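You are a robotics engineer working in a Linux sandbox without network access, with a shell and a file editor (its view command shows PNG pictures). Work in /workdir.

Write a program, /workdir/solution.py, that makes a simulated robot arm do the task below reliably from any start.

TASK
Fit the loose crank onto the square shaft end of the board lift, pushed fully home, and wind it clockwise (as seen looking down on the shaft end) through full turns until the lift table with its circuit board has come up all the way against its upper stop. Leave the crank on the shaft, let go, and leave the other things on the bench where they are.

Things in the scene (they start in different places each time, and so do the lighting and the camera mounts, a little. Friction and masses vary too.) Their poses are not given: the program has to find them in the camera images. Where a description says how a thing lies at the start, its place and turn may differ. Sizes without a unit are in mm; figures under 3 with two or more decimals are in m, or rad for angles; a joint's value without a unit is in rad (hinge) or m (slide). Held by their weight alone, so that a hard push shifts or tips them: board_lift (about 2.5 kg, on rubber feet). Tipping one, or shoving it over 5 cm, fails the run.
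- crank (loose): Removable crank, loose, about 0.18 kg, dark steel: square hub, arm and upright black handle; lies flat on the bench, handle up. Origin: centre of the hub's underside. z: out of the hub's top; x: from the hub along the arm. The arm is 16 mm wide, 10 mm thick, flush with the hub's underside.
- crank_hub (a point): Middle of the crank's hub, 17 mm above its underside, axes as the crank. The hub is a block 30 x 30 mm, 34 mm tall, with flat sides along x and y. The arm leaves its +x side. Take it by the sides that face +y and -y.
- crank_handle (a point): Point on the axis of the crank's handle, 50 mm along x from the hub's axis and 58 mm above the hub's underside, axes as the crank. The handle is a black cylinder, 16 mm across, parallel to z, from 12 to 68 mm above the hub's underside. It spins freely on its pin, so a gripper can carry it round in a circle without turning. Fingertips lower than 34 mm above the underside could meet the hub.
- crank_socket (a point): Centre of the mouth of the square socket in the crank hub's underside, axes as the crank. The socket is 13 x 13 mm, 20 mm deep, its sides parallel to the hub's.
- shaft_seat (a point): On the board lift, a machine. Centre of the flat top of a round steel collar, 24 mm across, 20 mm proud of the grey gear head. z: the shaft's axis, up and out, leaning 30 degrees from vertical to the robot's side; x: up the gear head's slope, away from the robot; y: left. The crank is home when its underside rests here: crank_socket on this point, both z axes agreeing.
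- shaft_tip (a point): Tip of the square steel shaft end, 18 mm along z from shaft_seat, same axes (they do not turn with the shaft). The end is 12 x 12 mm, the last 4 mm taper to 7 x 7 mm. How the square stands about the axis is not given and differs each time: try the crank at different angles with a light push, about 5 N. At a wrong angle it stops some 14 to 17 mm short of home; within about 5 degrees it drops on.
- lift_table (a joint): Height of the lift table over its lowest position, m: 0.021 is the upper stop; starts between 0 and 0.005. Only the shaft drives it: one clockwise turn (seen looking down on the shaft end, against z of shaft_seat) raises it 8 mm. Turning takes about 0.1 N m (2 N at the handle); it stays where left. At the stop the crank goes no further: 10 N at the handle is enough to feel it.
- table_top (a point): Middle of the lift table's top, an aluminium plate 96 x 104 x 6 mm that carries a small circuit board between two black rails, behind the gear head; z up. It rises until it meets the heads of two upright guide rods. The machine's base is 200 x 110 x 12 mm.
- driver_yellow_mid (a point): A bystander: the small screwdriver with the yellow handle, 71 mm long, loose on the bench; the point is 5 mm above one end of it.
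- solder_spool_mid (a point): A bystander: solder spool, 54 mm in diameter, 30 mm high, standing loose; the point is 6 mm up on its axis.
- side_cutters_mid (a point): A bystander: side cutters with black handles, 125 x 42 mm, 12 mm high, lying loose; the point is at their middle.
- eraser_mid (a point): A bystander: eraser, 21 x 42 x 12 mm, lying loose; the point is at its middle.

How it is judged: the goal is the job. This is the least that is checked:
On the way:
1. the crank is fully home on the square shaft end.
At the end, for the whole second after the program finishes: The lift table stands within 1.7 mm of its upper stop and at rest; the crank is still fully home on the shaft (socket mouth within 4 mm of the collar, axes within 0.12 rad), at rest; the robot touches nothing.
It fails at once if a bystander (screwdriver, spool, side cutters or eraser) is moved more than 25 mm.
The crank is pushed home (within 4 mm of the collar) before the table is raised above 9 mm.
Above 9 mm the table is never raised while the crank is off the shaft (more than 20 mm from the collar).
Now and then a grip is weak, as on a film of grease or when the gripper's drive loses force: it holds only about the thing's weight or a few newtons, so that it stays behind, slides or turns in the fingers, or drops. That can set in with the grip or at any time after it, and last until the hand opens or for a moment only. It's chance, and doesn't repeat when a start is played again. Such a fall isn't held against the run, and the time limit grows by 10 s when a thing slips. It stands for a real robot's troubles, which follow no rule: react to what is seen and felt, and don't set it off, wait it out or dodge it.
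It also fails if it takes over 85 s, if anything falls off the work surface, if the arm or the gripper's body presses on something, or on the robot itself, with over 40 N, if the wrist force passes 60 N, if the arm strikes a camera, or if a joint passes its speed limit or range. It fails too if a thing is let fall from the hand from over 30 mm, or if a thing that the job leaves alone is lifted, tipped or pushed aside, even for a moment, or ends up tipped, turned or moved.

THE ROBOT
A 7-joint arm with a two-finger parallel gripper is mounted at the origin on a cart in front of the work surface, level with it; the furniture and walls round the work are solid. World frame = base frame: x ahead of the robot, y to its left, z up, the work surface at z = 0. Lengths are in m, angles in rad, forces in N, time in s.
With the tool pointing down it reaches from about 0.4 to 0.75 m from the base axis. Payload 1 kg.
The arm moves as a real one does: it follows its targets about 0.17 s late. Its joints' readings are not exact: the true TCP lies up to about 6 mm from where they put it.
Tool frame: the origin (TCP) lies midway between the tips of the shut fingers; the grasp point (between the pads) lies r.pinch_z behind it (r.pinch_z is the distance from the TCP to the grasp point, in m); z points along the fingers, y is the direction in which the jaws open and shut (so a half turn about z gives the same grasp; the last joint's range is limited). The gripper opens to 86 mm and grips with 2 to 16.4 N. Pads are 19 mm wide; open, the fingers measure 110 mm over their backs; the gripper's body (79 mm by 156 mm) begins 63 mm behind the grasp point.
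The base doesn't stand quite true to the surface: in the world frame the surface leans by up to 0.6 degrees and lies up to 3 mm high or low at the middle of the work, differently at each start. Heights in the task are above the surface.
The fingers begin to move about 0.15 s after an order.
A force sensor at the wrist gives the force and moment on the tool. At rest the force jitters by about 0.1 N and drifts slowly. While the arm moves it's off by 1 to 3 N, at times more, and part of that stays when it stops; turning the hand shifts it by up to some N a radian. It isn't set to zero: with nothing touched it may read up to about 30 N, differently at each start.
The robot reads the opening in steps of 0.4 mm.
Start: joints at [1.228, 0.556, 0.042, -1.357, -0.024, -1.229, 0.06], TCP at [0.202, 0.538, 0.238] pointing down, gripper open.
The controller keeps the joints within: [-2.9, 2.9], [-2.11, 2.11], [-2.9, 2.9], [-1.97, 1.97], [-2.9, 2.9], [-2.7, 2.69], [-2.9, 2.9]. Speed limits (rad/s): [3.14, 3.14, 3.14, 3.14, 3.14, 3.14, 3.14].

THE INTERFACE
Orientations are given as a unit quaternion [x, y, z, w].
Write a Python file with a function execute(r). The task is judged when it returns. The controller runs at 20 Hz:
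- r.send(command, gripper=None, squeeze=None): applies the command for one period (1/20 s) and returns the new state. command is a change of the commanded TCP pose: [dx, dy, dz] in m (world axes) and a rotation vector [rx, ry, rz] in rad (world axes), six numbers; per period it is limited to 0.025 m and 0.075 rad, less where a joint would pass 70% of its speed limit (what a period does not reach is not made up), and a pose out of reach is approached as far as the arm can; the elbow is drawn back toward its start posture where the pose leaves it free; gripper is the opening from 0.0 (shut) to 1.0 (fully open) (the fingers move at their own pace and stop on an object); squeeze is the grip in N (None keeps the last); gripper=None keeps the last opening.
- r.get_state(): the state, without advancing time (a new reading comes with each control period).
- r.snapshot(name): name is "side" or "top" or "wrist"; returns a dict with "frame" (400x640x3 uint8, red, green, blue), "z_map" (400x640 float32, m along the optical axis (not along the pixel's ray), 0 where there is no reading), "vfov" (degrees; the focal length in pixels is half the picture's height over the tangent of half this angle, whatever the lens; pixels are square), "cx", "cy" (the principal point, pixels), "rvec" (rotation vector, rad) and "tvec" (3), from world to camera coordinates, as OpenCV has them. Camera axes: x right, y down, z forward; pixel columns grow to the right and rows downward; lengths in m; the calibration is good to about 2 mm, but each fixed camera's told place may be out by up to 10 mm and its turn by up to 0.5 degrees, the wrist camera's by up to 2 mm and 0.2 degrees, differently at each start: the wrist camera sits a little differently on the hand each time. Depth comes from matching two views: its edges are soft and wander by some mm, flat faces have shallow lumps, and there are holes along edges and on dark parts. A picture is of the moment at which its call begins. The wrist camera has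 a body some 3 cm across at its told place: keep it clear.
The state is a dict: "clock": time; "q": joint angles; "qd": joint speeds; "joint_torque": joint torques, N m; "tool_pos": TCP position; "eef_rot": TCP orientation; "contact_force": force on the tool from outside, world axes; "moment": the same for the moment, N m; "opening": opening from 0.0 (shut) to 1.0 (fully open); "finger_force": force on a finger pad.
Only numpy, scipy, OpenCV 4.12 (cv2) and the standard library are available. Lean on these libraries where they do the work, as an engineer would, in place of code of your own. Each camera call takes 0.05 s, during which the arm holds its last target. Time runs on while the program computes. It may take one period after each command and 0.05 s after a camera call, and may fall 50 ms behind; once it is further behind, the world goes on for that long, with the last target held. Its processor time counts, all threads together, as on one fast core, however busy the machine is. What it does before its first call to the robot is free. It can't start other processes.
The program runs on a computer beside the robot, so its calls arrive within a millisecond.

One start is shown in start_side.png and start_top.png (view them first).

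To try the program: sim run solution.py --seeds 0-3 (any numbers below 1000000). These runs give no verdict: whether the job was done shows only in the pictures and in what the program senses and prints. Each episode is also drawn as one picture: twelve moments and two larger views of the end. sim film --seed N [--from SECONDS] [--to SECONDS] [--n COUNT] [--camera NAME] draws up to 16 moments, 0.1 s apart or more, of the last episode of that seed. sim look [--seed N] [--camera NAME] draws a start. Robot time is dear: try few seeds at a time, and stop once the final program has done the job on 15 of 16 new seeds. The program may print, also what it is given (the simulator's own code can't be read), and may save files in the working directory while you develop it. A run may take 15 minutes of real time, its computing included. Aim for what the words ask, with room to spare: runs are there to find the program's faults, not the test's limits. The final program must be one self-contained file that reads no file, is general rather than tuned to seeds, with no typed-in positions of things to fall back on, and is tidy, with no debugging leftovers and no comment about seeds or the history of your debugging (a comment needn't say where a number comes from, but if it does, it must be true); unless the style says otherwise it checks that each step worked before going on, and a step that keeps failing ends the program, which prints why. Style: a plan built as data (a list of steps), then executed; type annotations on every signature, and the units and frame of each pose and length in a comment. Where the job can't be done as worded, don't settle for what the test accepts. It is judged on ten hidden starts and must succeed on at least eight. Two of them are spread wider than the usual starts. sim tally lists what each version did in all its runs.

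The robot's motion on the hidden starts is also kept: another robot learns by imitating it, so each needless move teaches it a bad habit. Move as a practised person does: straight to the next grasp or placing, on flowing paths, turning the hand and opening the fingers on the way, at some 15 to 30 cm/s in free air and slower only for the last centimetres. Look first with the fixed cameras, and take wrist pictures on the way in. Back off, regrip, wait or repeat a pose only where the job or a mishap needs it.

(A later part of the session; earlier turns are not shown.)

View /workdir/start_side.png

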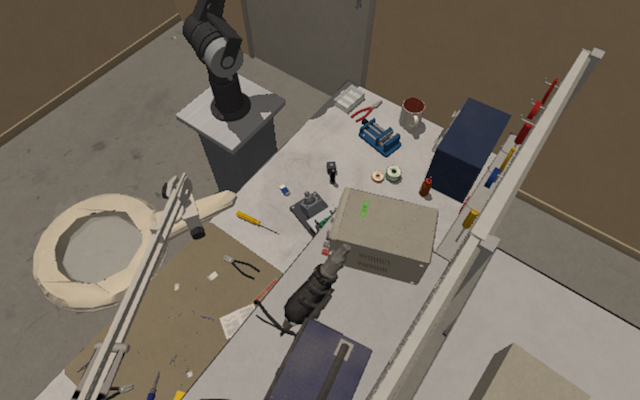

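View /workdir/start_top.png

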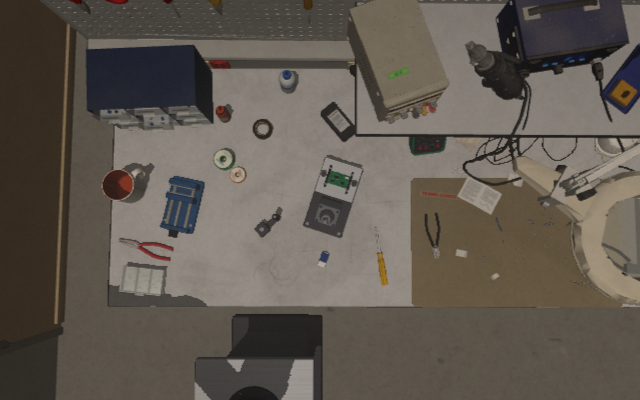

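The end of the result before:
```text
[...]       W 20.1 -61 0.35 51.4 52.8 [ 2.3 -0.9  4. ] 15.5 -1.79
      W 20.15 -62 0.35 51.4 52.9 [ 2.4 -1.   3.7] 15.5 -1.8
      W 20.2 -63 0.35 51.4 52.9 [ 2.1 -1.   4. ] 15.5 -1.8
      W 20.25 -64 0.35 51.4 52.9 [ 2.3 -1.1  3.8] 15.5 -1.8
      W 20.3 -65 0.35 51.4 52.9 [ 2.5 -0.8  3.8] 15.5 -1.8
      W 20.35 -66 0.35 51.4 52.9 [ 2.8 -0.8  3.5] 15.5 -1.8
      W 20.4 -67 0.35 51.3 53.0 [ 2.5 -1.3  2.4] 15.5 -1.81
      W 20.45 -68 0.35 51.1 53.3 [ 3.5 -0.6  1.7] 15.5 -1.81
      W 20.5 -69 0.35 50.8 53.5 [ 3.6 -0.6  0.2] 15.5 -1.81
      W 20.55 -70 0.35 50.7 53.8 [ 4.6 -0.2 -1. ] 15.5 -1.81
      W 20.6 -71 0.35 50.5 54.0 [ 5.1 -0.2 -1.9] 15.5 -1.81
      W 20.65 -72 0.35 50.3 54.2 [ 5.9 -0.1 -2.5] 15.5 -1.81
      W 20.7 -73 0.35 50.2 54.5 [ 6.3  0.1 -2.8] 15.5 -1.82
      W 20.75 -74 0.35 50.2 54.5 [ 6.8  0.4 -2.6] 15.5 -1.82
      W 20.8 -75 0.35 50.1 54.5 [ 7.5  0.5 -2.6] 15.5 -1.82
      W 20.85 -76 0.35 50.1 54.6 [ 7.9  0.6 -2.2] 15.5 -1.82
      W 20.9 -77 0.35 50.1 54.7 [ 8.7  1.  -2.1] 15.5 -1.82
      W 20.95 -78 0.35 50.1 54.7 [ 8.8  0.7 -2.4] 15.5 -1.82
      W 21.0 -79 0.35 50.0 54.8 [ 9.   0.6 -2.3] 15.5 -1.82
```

```bash
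cd /workdir; sim film --seed 2 --from 19.5 --to 22 --n 12 --camera wrist; sim tally | tail -4
```

View /workdir/pics/film_9_2.png

```text
picture: /workdir/pics/part_0_2.png
version 2, ex1.py: 1 runs, on seeds 0; peak wrist force 1 N, highest fall 0 mm, largest shift of a thing to be left alone 0 mm
version 3, ex2.py: 1 runs, on seeds 2; peak wrist force 14 N, highest fall 0 mm, largest shift of a thing to be left alone 0 mm
version 4, run_dev.py: 1 runs, on seeds 2; peak wrist force 11 N, highest fall 0 mm, largest shift of a thing to be left alone 0 mm
The program as it stands hasn't run.
```

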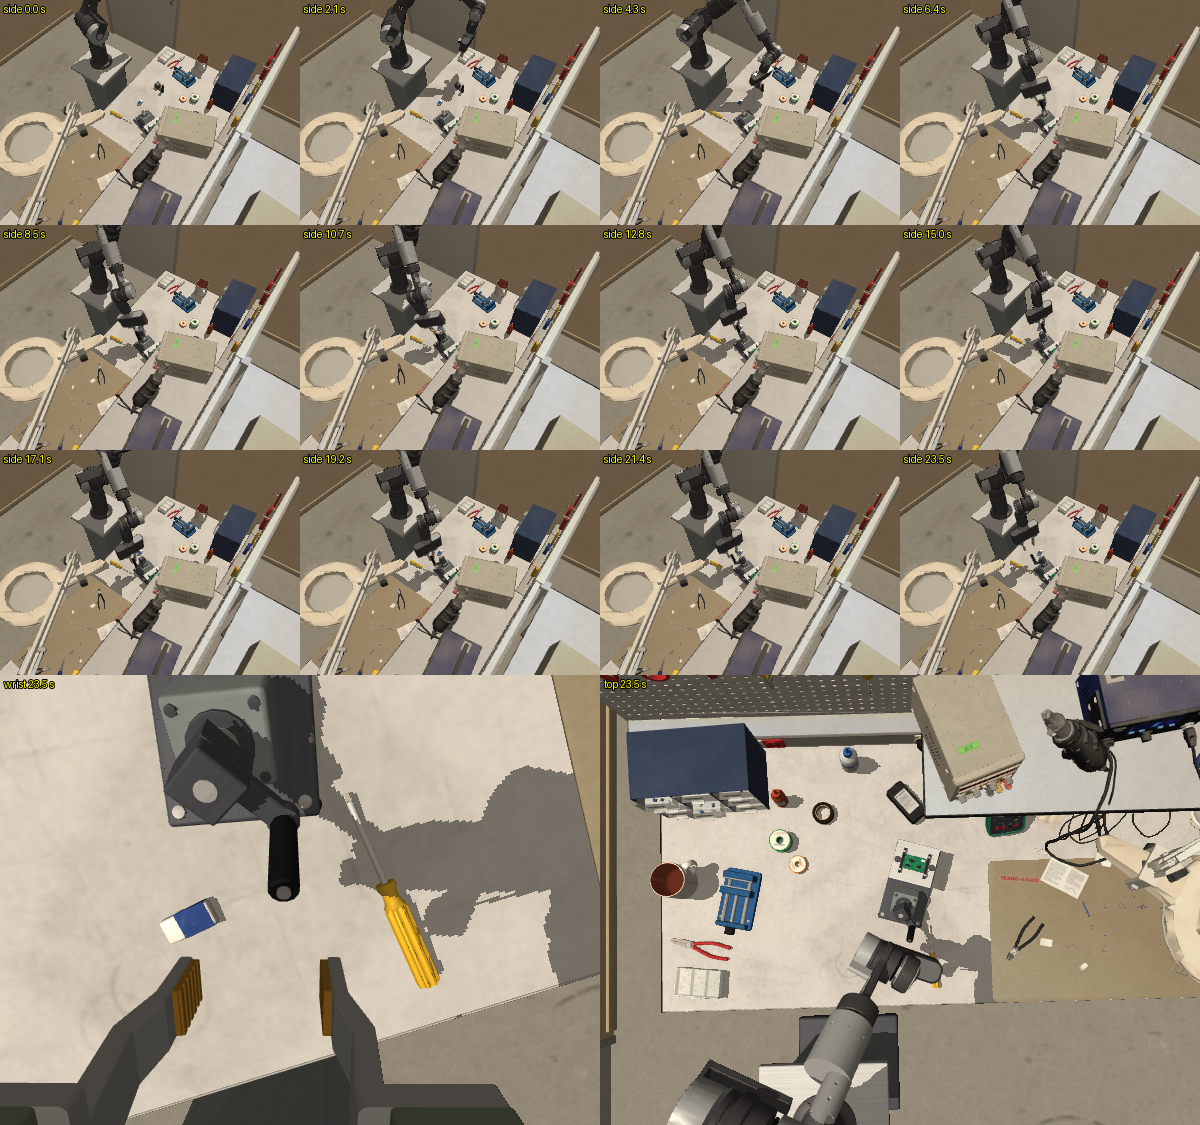

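View /workdir/pics/part_0_2.png

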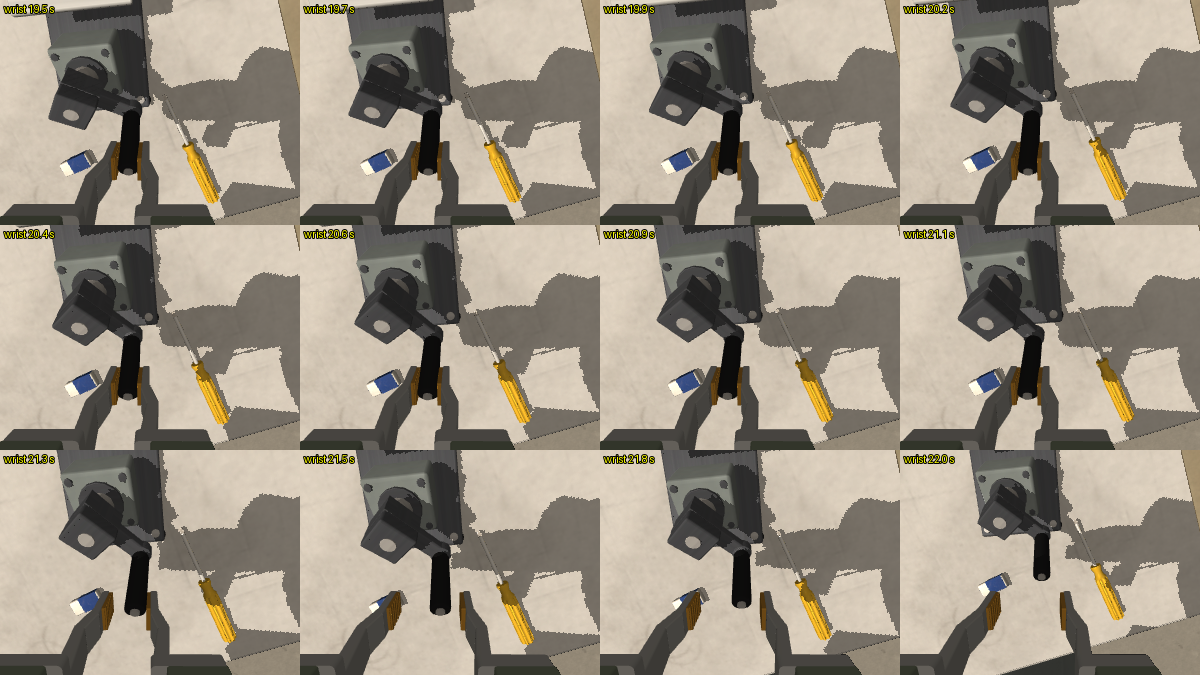

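```bash
cd /workdir; cat > ed.py <<'E'
s=open('dev.py').read()
def rep(a,b):
    global s
    assert s.count(a)==1,a
    s=s.replace(a,b)
rep("HUB_GRIP_HEIGHT = 0.024  # m, crank z of the grasp point","HUB_PINCH = np.array([0.004, 0.0, 0.026])  # m, crank frame: the grasp point, toward the centre of mass")
rep("TABLE_AT_STOP = 0.060 ","TABLE_AT_STOP = 0.0612 ")
i=s.index("def find_held_crank");j=s.index("def find_shaft")
s=s[:i]+'''def find_held_crank(view: View, expected: Pose) -> Pose | None:
    """World pose of the crank between the jaws, where it is `expected` or drooping from there."""
    for droop in deg([0, 25, 50, 75]):
        guess = expected.offset(*HUB_PINCH).turned("y", droop).offset(*-HUB_PINCH)
        middle = guess.offset(0.02, 0, 0.03)
        points = view.cloud(middle.p, 0.06, 4)
        local = middle.local(points)
        mine = (abs(local[:, 1]) < 0.012) & (np.linalg.norm(local, axis=1) < 0.06) & (local[:, 2] > -0.036)
        crank = fit_crank(points[mine], guess, "y")
        if crank:
            return centre_on_mark(view, crank)
    return None


'''+s[j:]
i=s.index("@dataclass\nclass Job")
s=s[:i]+'''@dataclass
class Job:
    """What is known so far."""

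    arm: Arm
    pinch_z: float  # m, from the TCP back to the grasp point
    seat: Pose | None = None  # world
    crank: Pose | None = None  # world, where it last stood on the bench
    wrist_checked: bool = False  # whether `seat` has been corrected by the wrist camera
    taken: Pose | None = None  # the TCP in the crank frame, as planned for the hub
    grip: Pose | None = None  # the same as last measured
    spin: float = 0.0  # rad, the crank's x axis about seat z
    turn_left: float | None = None  # rad, from `spin` to the stop as judged by eye

    @property
    def held(self) -> Pose:
        """World pose of the crank in the hand."""
        return self.arm.pose * self.grip.inv()

    @property
    def outward(self) -> float:
        """Angle about seat z (rad) at which the hand's lean takes the wrist away from the robot's base."""
        return float(np.clip(wrap(self.seat.bearing - self.seat.heading), -deg(20), deg(20)))

    @property
    def facing(self) -> float:
        """Angle about seat z (rad) of the tool's x axis as ordered."""
        return (self.seat.inv() * self.arm.target).heading

    def plan_grip(self, crank: Pose) -> Pose:
        """Choose the grip on the hub that keeps the camera away from the base; its world TCP pose."""
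        flip = np.pi * (abs(wrap(crank.heading - crank.bearing)) > deg(105))
        self.taken = self.grip = tool_pose(Pose(HUB_PINCH).turned("z", flip), HUB_GRIP_LEAN, self.pinch_z)
        return crank * self.taken

    def placing(self, height: float, aside: float = 0.0) -> Pose:
        """World TCP pose with the socket `height` over the seat and `aside` to the camera's left (m)."""
        side = np.sign(np.cos(self.taken.heading))
        return self.seat.turned("z", self.spin).offset(y=side * aside, z=height) * self.grip

    def on_handle(self, facing: float) -> Pose:
        """World TCP pose on the handle, the hand facing `facing` (rad about seat z).

        The hand stands upright at a near lift, where the elbow's range is short, and leans back
        with the shaft at a far one.
        """
        nearest = np.linalg.norm(self.seat.offset(x=-HANDLE_RADIUS, z=HANDLE_GRIP_HEIGHT).p[:2])  # m from the base
        lean = SHAFT_LEAN - np.clip((nearest - 0.47) / 0.31, -deg(5), deg(20))
        grasp = self.seat.turned("z", self.spin).offset(x=HANDLE_RADIUS, z=HANDLE_GRIP_HEIGHT)
        return tool_pose(grasp.turned("z", facing - self.spin), lean, self.pinch_z)


# ---------------------------------------------------------------- checks

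def close_on(arm: Arm, width: float, otherwise: Setback) -> None:
    """Close the jaws, which must stop on something `width` (m) across."""
    arm.set_jaws(0.0)
    if abs(arm.gap - width) > 0.004:
        raise otherwise


def feel_hub(job: Job) -> bool:
    """Raise if the hub has left the jaws; otherwise False, so that it can watch over a motion."""
    if job.arm.gap < HUB_WIDTH - 0.005:
        raise Setback("the crank left the fingers", "find the crank again")
    return False


def measure_grip(job: Job, view: View) -> bool:
    """Measure how the crank sits in the hand, and tell whether it still sits well."""
    feel_hub(job)
    crank = find_held_crank(view, job.held)
    if not crank:
        print('no grip',job.arm.state['clock']) #DBG
        return False
    job.grip = crank.inv() * job.arm.pose
    slid = job.grip.offset(z=-job.pinch_z).p - HUB_PINCH  # m, crank frame
    print('grip',job.arm.state['clock'],slid*1e3,(job.taken.R * job.grip.R.inv()).as_rotvec(True),job.arm.state['finger_force']) #DBG
    return np.linalg.norm(slid) < 0.011 and (job.taken.R * job.grip.R.inv()).magnitude() < deg(7)


def see_crank_home(job: Job) -> None:
    """With the hand open, check that the crank sits on the collar; note its angle and the turn left."""
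    view = job.arm.look()
    crank = find_mounted_crank(view, job.seat, job.arm.pose)
    if not crank:
        raise Setback("the crank is not to be seen on the shaft", "find the crank again")
    on_seat = job.seat.inv() * crank
    change = wrap(on_seat.heading - job.spin)
    job.spin += change
    travel = table_travel_left(view, job.seat)
    print('mounted',job.arm.state['clock'],on_seat.p*1e3,np.degrees(np.arccos(on_seat.z[2])),np.degrees(change),travel) #DBG
    if travel is not None:
        job.turn_left = travel / RISE_PER_RAD
    elif job.turn_left is not None:
        job.turn_left += change
    if on_seat.p[2] > 0.003:
        job.crank_height = on_seat.p[2]
        raise Setback("the crank is not fully home", "take the hub on the shaft")


# ---------------------------------------------------------------- steps

def survey(job: Job) -> None:
    """Find the lift and the crank in the top camera's depth picture."""
    heights = HeightMap(job.arm.look("top").cloud(), WORK_AREA)
    lift, misfit = heights.find(lift_relief, 0.125, deg(np.arange(-70, 71, 10)))
    if misfit > 0.15:
        raise Setback("the lift is not to be seen")
    job.seat = lift * Pose(SEAT_IN_LIFT).turned("y", -SHAFT_LEAN)
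    job.crank, misfit = heights.find(crank_relief, 0.075, deg(np.arange(-180, 180, 15)))
    print('survey',job.seat.p,np.degrees(lift.heading),job.crank.p,np.degrees(job.crank.heading),misfit) #DBG
    if misfit > 0.5:
        raise Setback("the crank is not to be seen")


def take_hub(job: Job) -> None:
    """Reach for the hub, correcting by the wrist camera on the way, and close on its sides."""
    arm = job.arm
    grasp = job.plan_grip(job.crank)
    arm.jaws = HUB_OPENING
    if np.linalg.norm(grasp.local(arm.target.p)[:2]) > 0.02:
        arm.add(grasp.offset(z=-0.11), speed=0.28)
    arm.add(grasp, speed=0.15, overlap=0.6)
    for leave in (1.0, 0.7):
        arm.run(leave)
        seen = find_standing_crank(arm.look(), job.crank)
        if seen:
            break
    else:
        raise Setback("the crank is not where it was expected", "find the crank again")
    print('crank seen',seen.p-job.crank.p,np.degrees(seen.heading-job.crank.heading)) #DBG
    if not job.wrist_checked:  # the top camera's error is common to crank and lift
        job.seat, job.wrist_checked = job.seat.moved(seen.p - job.crank.p), True
    job.crank = seen
    arm.amend(seen * job.taken)
    arm.run()
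    close_on(arm, HUB_WIDTH, Setback("the jaws missed the hub", "find the crank again"))


def carry(job: Job) -> None:
    """Bring the crank up beside the shaft's tip, measuring shaft and grip and turning it to the square."""
    arm = job.arm
    aside = 0.022  # m: from here the camera sees the shaft past the crank
    slid = Setback("the crank slid in the fingers", "set the crank down")
    job.spin = job.outward - job.taken.heading
    goal = job.placing(HOVER, aside)
    rise = goal.p[2] - arm.goal.p[2]
    if rise > 0.02:
        arm.add(arm.goal.moved(rise * UP), speed=0.2)
    arm.add(goal, speed=0.2, overlap=0.55)
    arm.run(until=lambda: feel_hub(job) or goal.p[2] - arm.pose.p[2] < 0.04)
    if not measure_grip(job, arm.look()):
        raise slid
    arm.run(until=lambda: feel_hub(job) or np.linalg.norm(arm.pose.p - goal.p) < 0.085)
    for _ in range(5):
        view = arm.look()
        if not measure_grip(job, view):
            raise slid
        close = np.linalg.norm(arm.pose.p - goal.p) < 0.03 and (arm.pose.R.inv() * goal.R).magnitude() < deg(15)
        found = find_shaft(view, job.seat, job.held)
        if found:
            print('shaft',arm.state['clock'],job.seat.local(found[0].p)*1e3,np.degrees(found[1])%90,close,job.seat.local(job.held.p)*1e3) #DBG
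            job.seat, square = found
            change = wrap(square - job.spin, np.pi / 2)
            job.spin += 0.7 * change if close and abs(change) < deg(6) else change
            goal = job.placing(HOVER, aside)
            arm.amend(goal)
            if close and abs(change) < deg(15):
                return
        else: print('no shaft',arm.state['clock']) #DBG
        arm.run(min(0.2, arm.time_left - 0.1), until=lambda: feel_hub(job))
    raise Setback("the shaft is not to be seen")


def lower_to_tip(job: Job) -> None:
    """Swing the socket onto the shaft's axis and lower it to just above the tip."""
    arm = job.arm
    arm.tare()
    arm.add(job.placing(0.037), speed=0.1, overlap=0.45, least=0.55)
    arm.add(job.placing(SHAFT_LENGTH + 0.001), speed=0.04, overlap=0.3)
    arm.run(0.1, until=lambda: feel_hub(job) or np.linalg.norm(arm.force) > 7)
    if np.linalg.norm(arm.force) > 7:
        raise Setback("the crank touched down early", "draw the crank off")


def push_home(job: Job) -> None:
    """Push the socket lightly over the square, twisting to and fro if it catches, until it is home."""
    arm, seat = job.arm, job.seat
    push = 5.0  # N
    swings = list(job.spin + deg([8, -8, 25, -25, 48, -48]))  # rad about seat z
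    place = seat.local((arm.target * job.grip.inv()).p)  # m, seat frame: where the socket is ordered
    caught, touched = 0.0, place[2] < SHAFT_LENGTH - 0.004  # s spent caught; whether it has met the shaft
    arm.tare()
    for _ in range(round(18 / DT)):
        feel_hub(job)
        socket = seat.local(job.held.p)  # m, seat frame
        force, pending = seat.R.inv().apply([arm.force, arm.pending])
        print('  P',arm.state['clock'],(place*1e3).round(1),(socket*1e3).round(1),force.round(1),round(np.degrees(job.spin),1)) #DBG
        touched |= np.linalg.norm(force) > 2
        if socket[2] < -0.003 or (socket[2] < 0.003 and force[2] > 0.8 * push):
            break
        if force[2] > 0.7 * push:
            caught += DT
            if caught > 0.5 and socket[2] > SHAFT_LENGTH + 0.0005 or not swings:
                raise Setback("the socket does not find the square", "draw the crank off")
            if caught > 0.3:
                job.spin += np.clip(swings[0] - job.spin, -deg(20) * DT, deg(20) * DT)
                if np.isclose(job.spin, swings[0]):
                    swings.pop(0)
        if force[2] > 0.5 * push:
            place[2] += 0.4 * ((force[2] - 1.2 * push) * COMPLIANCE - pending[2])
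        elif not touched and place[2] > 0.0125 and np.hypot(*socket[:2]) > 0.0015:
            place[2] -= 0.002 * DT
        else:  # slow over the taper and onto the collar
            place[2] -= DT * (0.008 if place[2] > 0.0125 else np.clip(6 * place[2], 0.008, 0.025))
        excess = force[:2] - np.clip(force[:2], -1.0, 1.0)
        place[:2] += 0.3 * (excess * COMPLIANCE - pending[:2] * (excess != 0))
        arm.step(seat.offset(*place).turned("z", job.spin) * job.grip, trim=not touched)
    else:
        raise Setback("the crank does not go home", "draw the crank off")
    arm.step(arm.target.moved(seat.z * (socket[2] - place[2])))
    measure_grip(job, arm.look())
    print('home',arm.state['clock'],seat.local(job.held.p)*1e3,caught) #DBG
    if seat.local(job.held.p)[2] > 0.010:  # deeper than this the shaft holds it, and it can be taken anew
        raise Setback("the hand slid over the hub", "draw the crank off")


def take_handle(job: Job) -> None:
    """Let go of the hub, slide the open hand out to the handle and close on it."""
    arm, facing = job.arm, job.facing
    arm.set_jaws(HUB_OPENING, wait_for=HUB_WIDTH + 0.005)
    arm.add(arm.goal.moved(0.030 * job.seat.z), speed=0.12)
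    arm.add(job.on_handle(facing), speed=0.12, overlap=0.4)
    arm.run(0.25)
    see_crank_home(job)
    arm.amend(job.on_handle(facing), least=0.3)
    arm.run()
    close_on_handle(job)


def close_on_handle(job: Job) -> None:
    job.arm.tare()
    close_on(job.arm, HANDLE_WIDTH, Setback("the jaws missed the handle", "take the handle again"))


def wind(job: Job) -> None:
    """Carry the handle round clockwise, slowing just before the stop, until the stop is felt."""
    arm, seat = job.arm, job.seat
    fast, slow, braking = 3.3, 0.6, 6.0  # rad/s, rad/s, rad/s^2
    margin = deg(10)  # slow from this far before where the stop was judged to be
    if job.turn_left is None:
        job.turn_left = 0.016 / RISE_PER_RAD  # the least that any start needs
    first, rate, turned = job.facing, 0.0, 0.0  # rad, rad/s, rad
    give = np.zeros(3)  # m, seat frame: how far the circle has yielded to sideways and axial force
    print('wind',arm.state['clock'],np.degrees(job.turn_left)) #DBG
    while job.turn_left > -1.5 * np.pi:
        here = seat.local(arm.pose.offset(z=-job.pinch_z).p) - give  # m, seat frame: the grasp point
        behind = wrap(np.arctan2(here[1], here[0]) - job.spin)  # rad, the arm's lag
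        out = np.r_[here[:2], 0.0] / np.hypot(*here[:2])
        force = seat.R.inv().apply(arm.force)
        resistance = force @ np.cross(UP, out)
        print('  W',arm.state['clock'],round(np.degrees(job.turn_left)),round(rate,2),round(np.hypot(*here[:2])*1e3,1),round(here[2]*1e3,1),np.array([resistance,force@out,force[2]]).round(1),round(arm.gap*1e3,1),arm.state['q'][3].round(2),(give*1e3).round(1)) #DBG
        lost = arm.gap < HANDLE_WIDTH - 0.004
        if lost or resistance > (8.0 if job.turn_left < deg(40) else 12.0):
            job.spin += behind
            job.turn_left += behind
            print('stop',arm.state['clock'],np.degrees(job.turn_left),give*1e3) #DBG
            if lost:
                raise Setback("the handle slipped out", "take the handle again")
            arm.step(job.on_handle(job.facing).moved(seat.R.apply(give)))
            return
        give += 2e-5 * (out * (force @ out - np.clip(force @ out, -2, 2)) + UP * (force[2] - np.clip(force[2], 0, 4)))
        rate = min(rate + braking * DT, fast, np.sqrt(slow ** 2 + 2 * braking * max(job.turn_left - margin, 0.0)))
        job.spin -= rate * DT
        job.turn_left -= rate * DT
        turned += rate * DT
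        blend = np.sin(min(turned / 2.5, 1.0) * np.pi / 2) ** 2
        arm.step(job.on_handle(first + blend * (job.outward - first)).moved(seat.R.apply(give)))
    raise Setback("the stop was not felt", "take the handle again")


def let_go(job: Job) -> None:
    """Open, draw the hand clear and check that the table is up and the crank home."""
    arm = job.arm
    arm.set_jaws(HUB_OPENING, wait_for=HANDLE_WIDTH + 0.012)
    arm.add(arm.goal.moved(0.06 * job.seat.z), speed=0.18)
    arm.run()
    see_crank_home(job)
    if job.turn_left * RISE_PER_RAD > 0.001:
        raise Setback("the table is short of its stop", "take the handle again")


# ---------------------------------------------------------------- steps for mishaps

def rise_over_handle(job: Job) -> None:
    """Open and queue a stroke up the shaft's axis until the fingertips clear the handle's top."""
    arm = job.arm
    arm.set_jaws(HUB_OPENING, wait_for=min(arm.gap + 0.006, HUB_OPENING))
    arm.add(arm.goal.moved(max(0.088 - job.seat.local(arm.goal.p)[2], 0.0) * job.seat.z), speed=0.15)


def retake_handle(job: Job) -> None:
    """Look where the handle is and come down on it from above."""
    arm = job.arm
    rise_over_handle(job)
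    arm.add(job.on_handle(job.outward).moved(0.045 * job.seat.z), overlap=0.2)
    arm.run()
    see_crank_home(job)
    arm.add(job.on_handle(job.outward).moved(0.040 * job.seat.z), speed=0.15)
    arm.add(job.on_handle(job.outward), speed=0.1, overlap=0.2)
    arm.run()
    close_on_handle(job)


def retake_hub(job: Job) -> None:
    """Take the hub of a crank that sits too high on the shaft."""
    arm = job.arm
    grasp = job.plan_grip(job.seat.turned("z", job.spin).offset(z=job.short_of_home))
    rise_over_handle(job)
    arm.add(grasp.moved(0.07 * job.seat.z), overlap=0.2)
    arm.add(grasp, speed=0.1, overlap=0.2)
    arm.run()
    close_on(arm, HUB_WIDTH, Setback("the jaws missed the hub", "take the handle again"))
    measure_grip(job, arm.look())


def draw_off(job: Job) -> None:
    """Lift the crank straight off the shaft."""
    arm = job.arm
    arm.add(arm.goal.moved(max(HOVER - job.seat.local(job.held.p)[2], 0.01) * job.seat.z), speed=0.1)
    arm.run(until=lambda: feel_hub(job))


def set_down(job: Job) -> None:
    """Put a crank that has slid back on its place; if it droops, pivot it level on its arm's end."""
    arm = job.arm
    toe = np.array([0.058, 0.0, 0.0])  # m, crank frame
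    pinch = job.grip.offset(z=-job.pinch_z).p  # m, crank frame
    droop = max((job.taken.R * job.grip.R.inv()).as_rotvec()[1], 0.0)

    def pivoted(angle: float) -> Pose:
        grasp = job.crank.offset(*toe).turned("y", angle).offset(*pinch - toe)
        return Pose(grasp.p, job.crank.R * job.taken.R).offset(z=job.pinch_z)

    first = pivoted(min(droop + deg(10), deg(68)))
    arm.add(first.moved(np.clip(arm.goal.p[2] - first.p[2], 0.015, 0.05) * UP))
    arm.add(first, speed=0.1, overlap=0.35)
    for angle in np.linspace(min(droop, deg(55)), 0.0, 4):
        arm.add(pivoted(angle), speed=0.06, overlap=0.25, least=0.5)
    arm.tare()
    arm.run(until=lambda: feel_hub(job) or arm.force[2] > 14)
    arm.set_jaws(HUB_OPENING)


def find_crank_again(job: Job) -> None:
    """Look for the crank with the wrist camera: where it stood, and failing that from higher up."""
    arm = job.arm
    arm.set_jaws(HUB_OPENING)
    seen = find_standing_crank(arm.look(), job.crank)
    if not seen:
        spot = np.r_[arm.pose.p[:2], 0.22]  # m, world
        arm.add(tool_pose(Pose(spot).turned("z", arm.pose.bearing), 0.0, job.pinch_z))
        arm.run()
        view = arm.look()
        heights = HeightMap(view.cloud(), spot[:2] + np.array([[-0.25], [0.25]]))
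        guess, misfit = heights.find(crank_relief, 0.075, deg(np.arange(-180, 180, 15)))
        print('refind',guess.p,np.degrees(guess.heading),misfit) #DBG
        seen = find_standing_crank(view, guess)
    if not seen:
        raise Setback("the crank is not standing anywhere in sight")
    job.crank = seen


# ---------------------------------------------------------------- the plan

@dataclass(frozen=True)
class Step:
    """An action, which raises Setback unless it worked, and the step that follows when it did."""

    name: str
    action: Callable[[Job], None]
    then: str | None


PLAN = [
    Step("survey the bench", survey, "take the hub"),
    Step("take the hub", take_hub, "carry it to the shaft"),
    Step("carry it to the shaft", carry, "lower it to the tip"),
    Step("lower it to the tip", lower_to_tip, "push it home"),
    Step("push it home", push_home, "take the handle"),
    Step("take the handle", take_handle, "wind to the stop"),
    Step("wind to the stop", wind, "let go"),
    Step("let go", let_go, None),
    # Reached only through a setback:
    Step("find the crank again", find_crank_again, "take the hub"),
    Step("set the crank down", set_down, "find the crank again"),
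    Step("draw the crank off", draw_off, "carry it to the shaft"),
    Step("take the hub on the shaft", retake_hub, "push it home"),
    Step("take the handle again", retake_handle, "wind to the stop"),
]
'''+s[s.index("MAX_SETBACKS = 3"):]
rep("job.crank_height = ","job.short_of_home = ")
rep("    turn_left: float | None = None  #","    short_of_home: float = 0.0  # m, seat z of the socket when it was seen not to be home\n    turn_left: float | None = None  #")
rep("HANDLE_WIDTH = 0.016","HUB_OPENING = 0.054  # m, of the jaws when they are not holding anything\nHANDLE_WIDTH = 0.016")
rep("TABLE_AT_STOP =","HOVER = 0.046  # m, seat z of the socket at the end of the carry\nTABLE_AT_STOP =")
rep('''    def set_jaws(self, opening: float) -> None:
        """Move the jaws toward `opening` (m), the arm at rest, until they arrive or stop on something."""''','''    def set_jaws(self, opening: float, wait_for: float = np.inf) -> None:
        """Order `opening` (m) and rest until the jaws are there, have opened to `wait_for` (m) or stop."""''')
rep("if abs(self.gap - opening) < 0.004 or (period > 3 and abs(self.gap - before) < 0.0006):","stopped = period > 3 and abs(self.gap - before) < 0.0006\n            if stopped or self.gap > wait_for or abs(self.gap - opening) < 0.004:")
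open('dev.py','w').write(s)
E
python3 ed.py; ./go.sh 0-3
```

```text
seed 0: ran (19.47 s, 0.22 s of it while the program computed)
  peaks (forces smoothed over 0.04 s; joint_speed as a share of its limit): {'wrist_N': 8.37, 'joint_speed': 0.17}
  printed:
    survey [ 0.578 -0.219  0.078] -0.76157828461817 [0.454 0.045 0.008] 30.897166401212008 0.23072103591526585
    crank seen [-0.005 -0.006 -0.001] -0.9560279373217799
    grip 4.6667 [-1.116  1.851 -3.301] [ 0.    -1.402  0.   ] 16.354756459768396
    grip 5.7667 [-1.03   1.833 -3.234] [ 0.    -1.272  0.   ] 16.353412726311944
    shaft 5.7667 [-3.033 -1.729  2.715] 62.38102015312193 False [-21.946  87.471  67.428]
    grip 6.1167 [-1.081  1.828 -3.165] [ 0.  -1.5  0. ] 16.35249277751427
    shaft 6.1167 [-0.738  0.2    0.198] 57.199702012304115 True [ 3.773 37.415 55.064]
    grip 9.3167 [-0.927  1.88  -3.149] [ 0.    -1.475  0.   ] 16.35213017289061
    home 9.3167 [-0.847  0.306  0.146] 0.0
    mounted 10.2667 [-0.09   0.432  0.015] 0.6798912790512057 -2.925507721893489 0.018164000533771967
    wind 11.1167 817.3800240197385
    stop 17.0667 -19.581185841257934 [ 0.747  1.558 -0.645]
    mounted 18.1167 [-0.383  2.213  1.073] 2.725158359776427 11.22581410378374 -1.1223016723713869e-05
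    done: the table is at its stop and the crank is home
    saved data/r4595309998.pkl
seed 1: ran (19.42 s, 0.17 s of it while the program computed)
  peaks (forces smoothed over 0.04 s; joint_speed as a share of its limit): {'wrist_N': 13.04, 'joint_speed': 0.21}
  printed:
    survey [ 0.572 -0.159  0.067] 18.20950612644964 [ 0.463  0.021 -0.003] 4.396909718487596 0.11856112312568674
    crank seen [ 0.009 -0.015  0.005] -1.3582366840464275
    grip 4.7667 [-1.546 -0.192 -3.771] [ 0.    -0.767  0.   ] 16.39223667763872
    grip 5.4667 [-1.357 -0.177 -3.722] [ 0.    -0.927 -0.   ] 16.392506109550595
    shaft 5.4667 [-3.797 -1.579  4.603] 16.149861279887745 False [-0.523 98.865 56.275]
    grip 6.4167 [-1.069 -0.396 -3.564] [-0.    -0.726  0.   ] 16.39120476844255
    shaft 6.4167 [-0.385  0.16   0.271] 19.991538469897478 True [-3.944 19.084 46.993]
    grip 9.3667 [-1.271 -0.352 -3.707] [-0.    -0.778  0.   ] 16.393261205521412
    home 9.3667 [ 0.268 -0.293  0.559] 0.0
    mounted 10.3167 [0.304 0.609 0.379] 0.20301226750527118 -1.2347045002444845 0.019698979284333434
    wind 11.1667 886.4540677950044
    stop 17.0167 -2.527284302767986 [-0.241  0.991  0.561]
    mounted 18.0667 [ 0.129 -0.009  0.425] 2.0139913353760335 11.717898042837714 0.0005362596277876212
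    done: the table is at its stop and the crank is home
    saved data/r4594972338.pkl
seed 2: ran (19.66 s, 0.16 s of it while the program computed)
  peaks (forces smoothed over 0.04 s; joint_speed as a share of its limit): {'wrist_N': 10.46, 'joint_speed': 0.24}
  printed:
    survey [ 0.536 -0.207  0.077] -16.34712762979734 [0.465 0.042 0.007] -16.009199314888978 0.1528150171496587
    crank seen [-0.005 -0.008 -0.004] -0.8652009831987006
    grip 4.7083 [-0.212  1.321 -3.397] [ 0.    -1.516  0.   ] 16.294523533433676
    grip 5.6083 [-0.709  1.625 -3.486] [ 0.    -1.215  0.   ] 16.29361728206277
    shaft 5.6083 [-4.845 -0.953  3.654] 44.53954054488089 False [-30.015  87.25   69.311]
    grip 6.6083 [-0.533  1.411 -3.471] [ 0.    -1.266  0.   ] 16.289470586925745
    shaft 6.6083 [-0.968  0.408 -0.187] 35.77163620448334 True [11.093 13.47  46.037]
    grip 9.8083 [-0.138  1.482 -3.428] [ 0.   -1.59  0.  ] 16.289673820137978
    home 9.8083 [-0.513  0.299 -0.026] 0.05
    mounted 10.7583 [-0.292 -0.258 -0.199] 0.6635754315051707 1.1283628769865734 0.01799385659598434
    wind 11.6083 809.7235468192953
    stop 17.2583 -8.75562603742746 [0.907 1.397 0.108]
    mounted 18.3083 [1.344 0.399 0.998] 4.685298062242746 13.606766682459307 None
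    done: the table is at its stop and the crank is home
    saved data/r4599949275.pkl
seed 3: ran (19.6 s, 0.15 s of it while the program computed)
  peaks (forces smoothed over 0.04 s; joint_speed as a share of its limit): {'wrist_N': 10.1, 'joint_speed': 0.41}
  printed:
    survey [ 0.485 -0.229  0.075] 3.654258841086249 [ 0.454 -0.036  0.001] 27.66499479387416 0.178523232970892
    crank seen [ 0.003  0.006 -0.002] -3.2472672081176963
    grip 4.9 [-0.418  1.099 -1.874] [ 0.    -1.364 -0.   ] 16.306528374552727
    grip 5.5 [-0.522  1.223 -1.972] [-0.    -1.295 -0.   ] 16.30528276786208
    shaft 5.5 [-3.466 -2.304  0.189] 60.769649808200455 False [  9.753 103.562  47.904]
    grip 5.9 [1.066 1.277 1.25 ] [-0.     4.938 -0.   ] 16.39812466688454
    shaft 5.9 [-0.611  0.071  0.721] 62.369759414394316 True [ 5.307 37.385 47.692]
    grip 8.95 [1.167 1.253 1.176] [-0.     4.926 -0.   ] 16.400296236388385
    home 8.95 [-0.686 -0.173  0.704] 0.0
    mounted 9.8 [-0.093 -0.06   0.232] 1.22711246614649 1.700726858898071 0.020285185956486637
    wind 10.65 912.8333680418986
    stop 17.2 -22.61788141189011 [ 0.781  1.318 -2.069]
    mounted 18.25 [2.219 1.024 0.237] 6.960633240222614 15.856329330699364 None
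    done: the table is at its stop and the crank is home
    saved data/r4598586589.pkl
seed 0 drawn, picture: /workdir/pics/film_13_0.png
seed 1 drawn, picture: /workdir/pics/film_13_1.png
seed 2 drawn, picture: /workdir/pics/film_13_2.png
seed 3 drawn, picture: /workdir/pics/film_13_3.png
4 run
```

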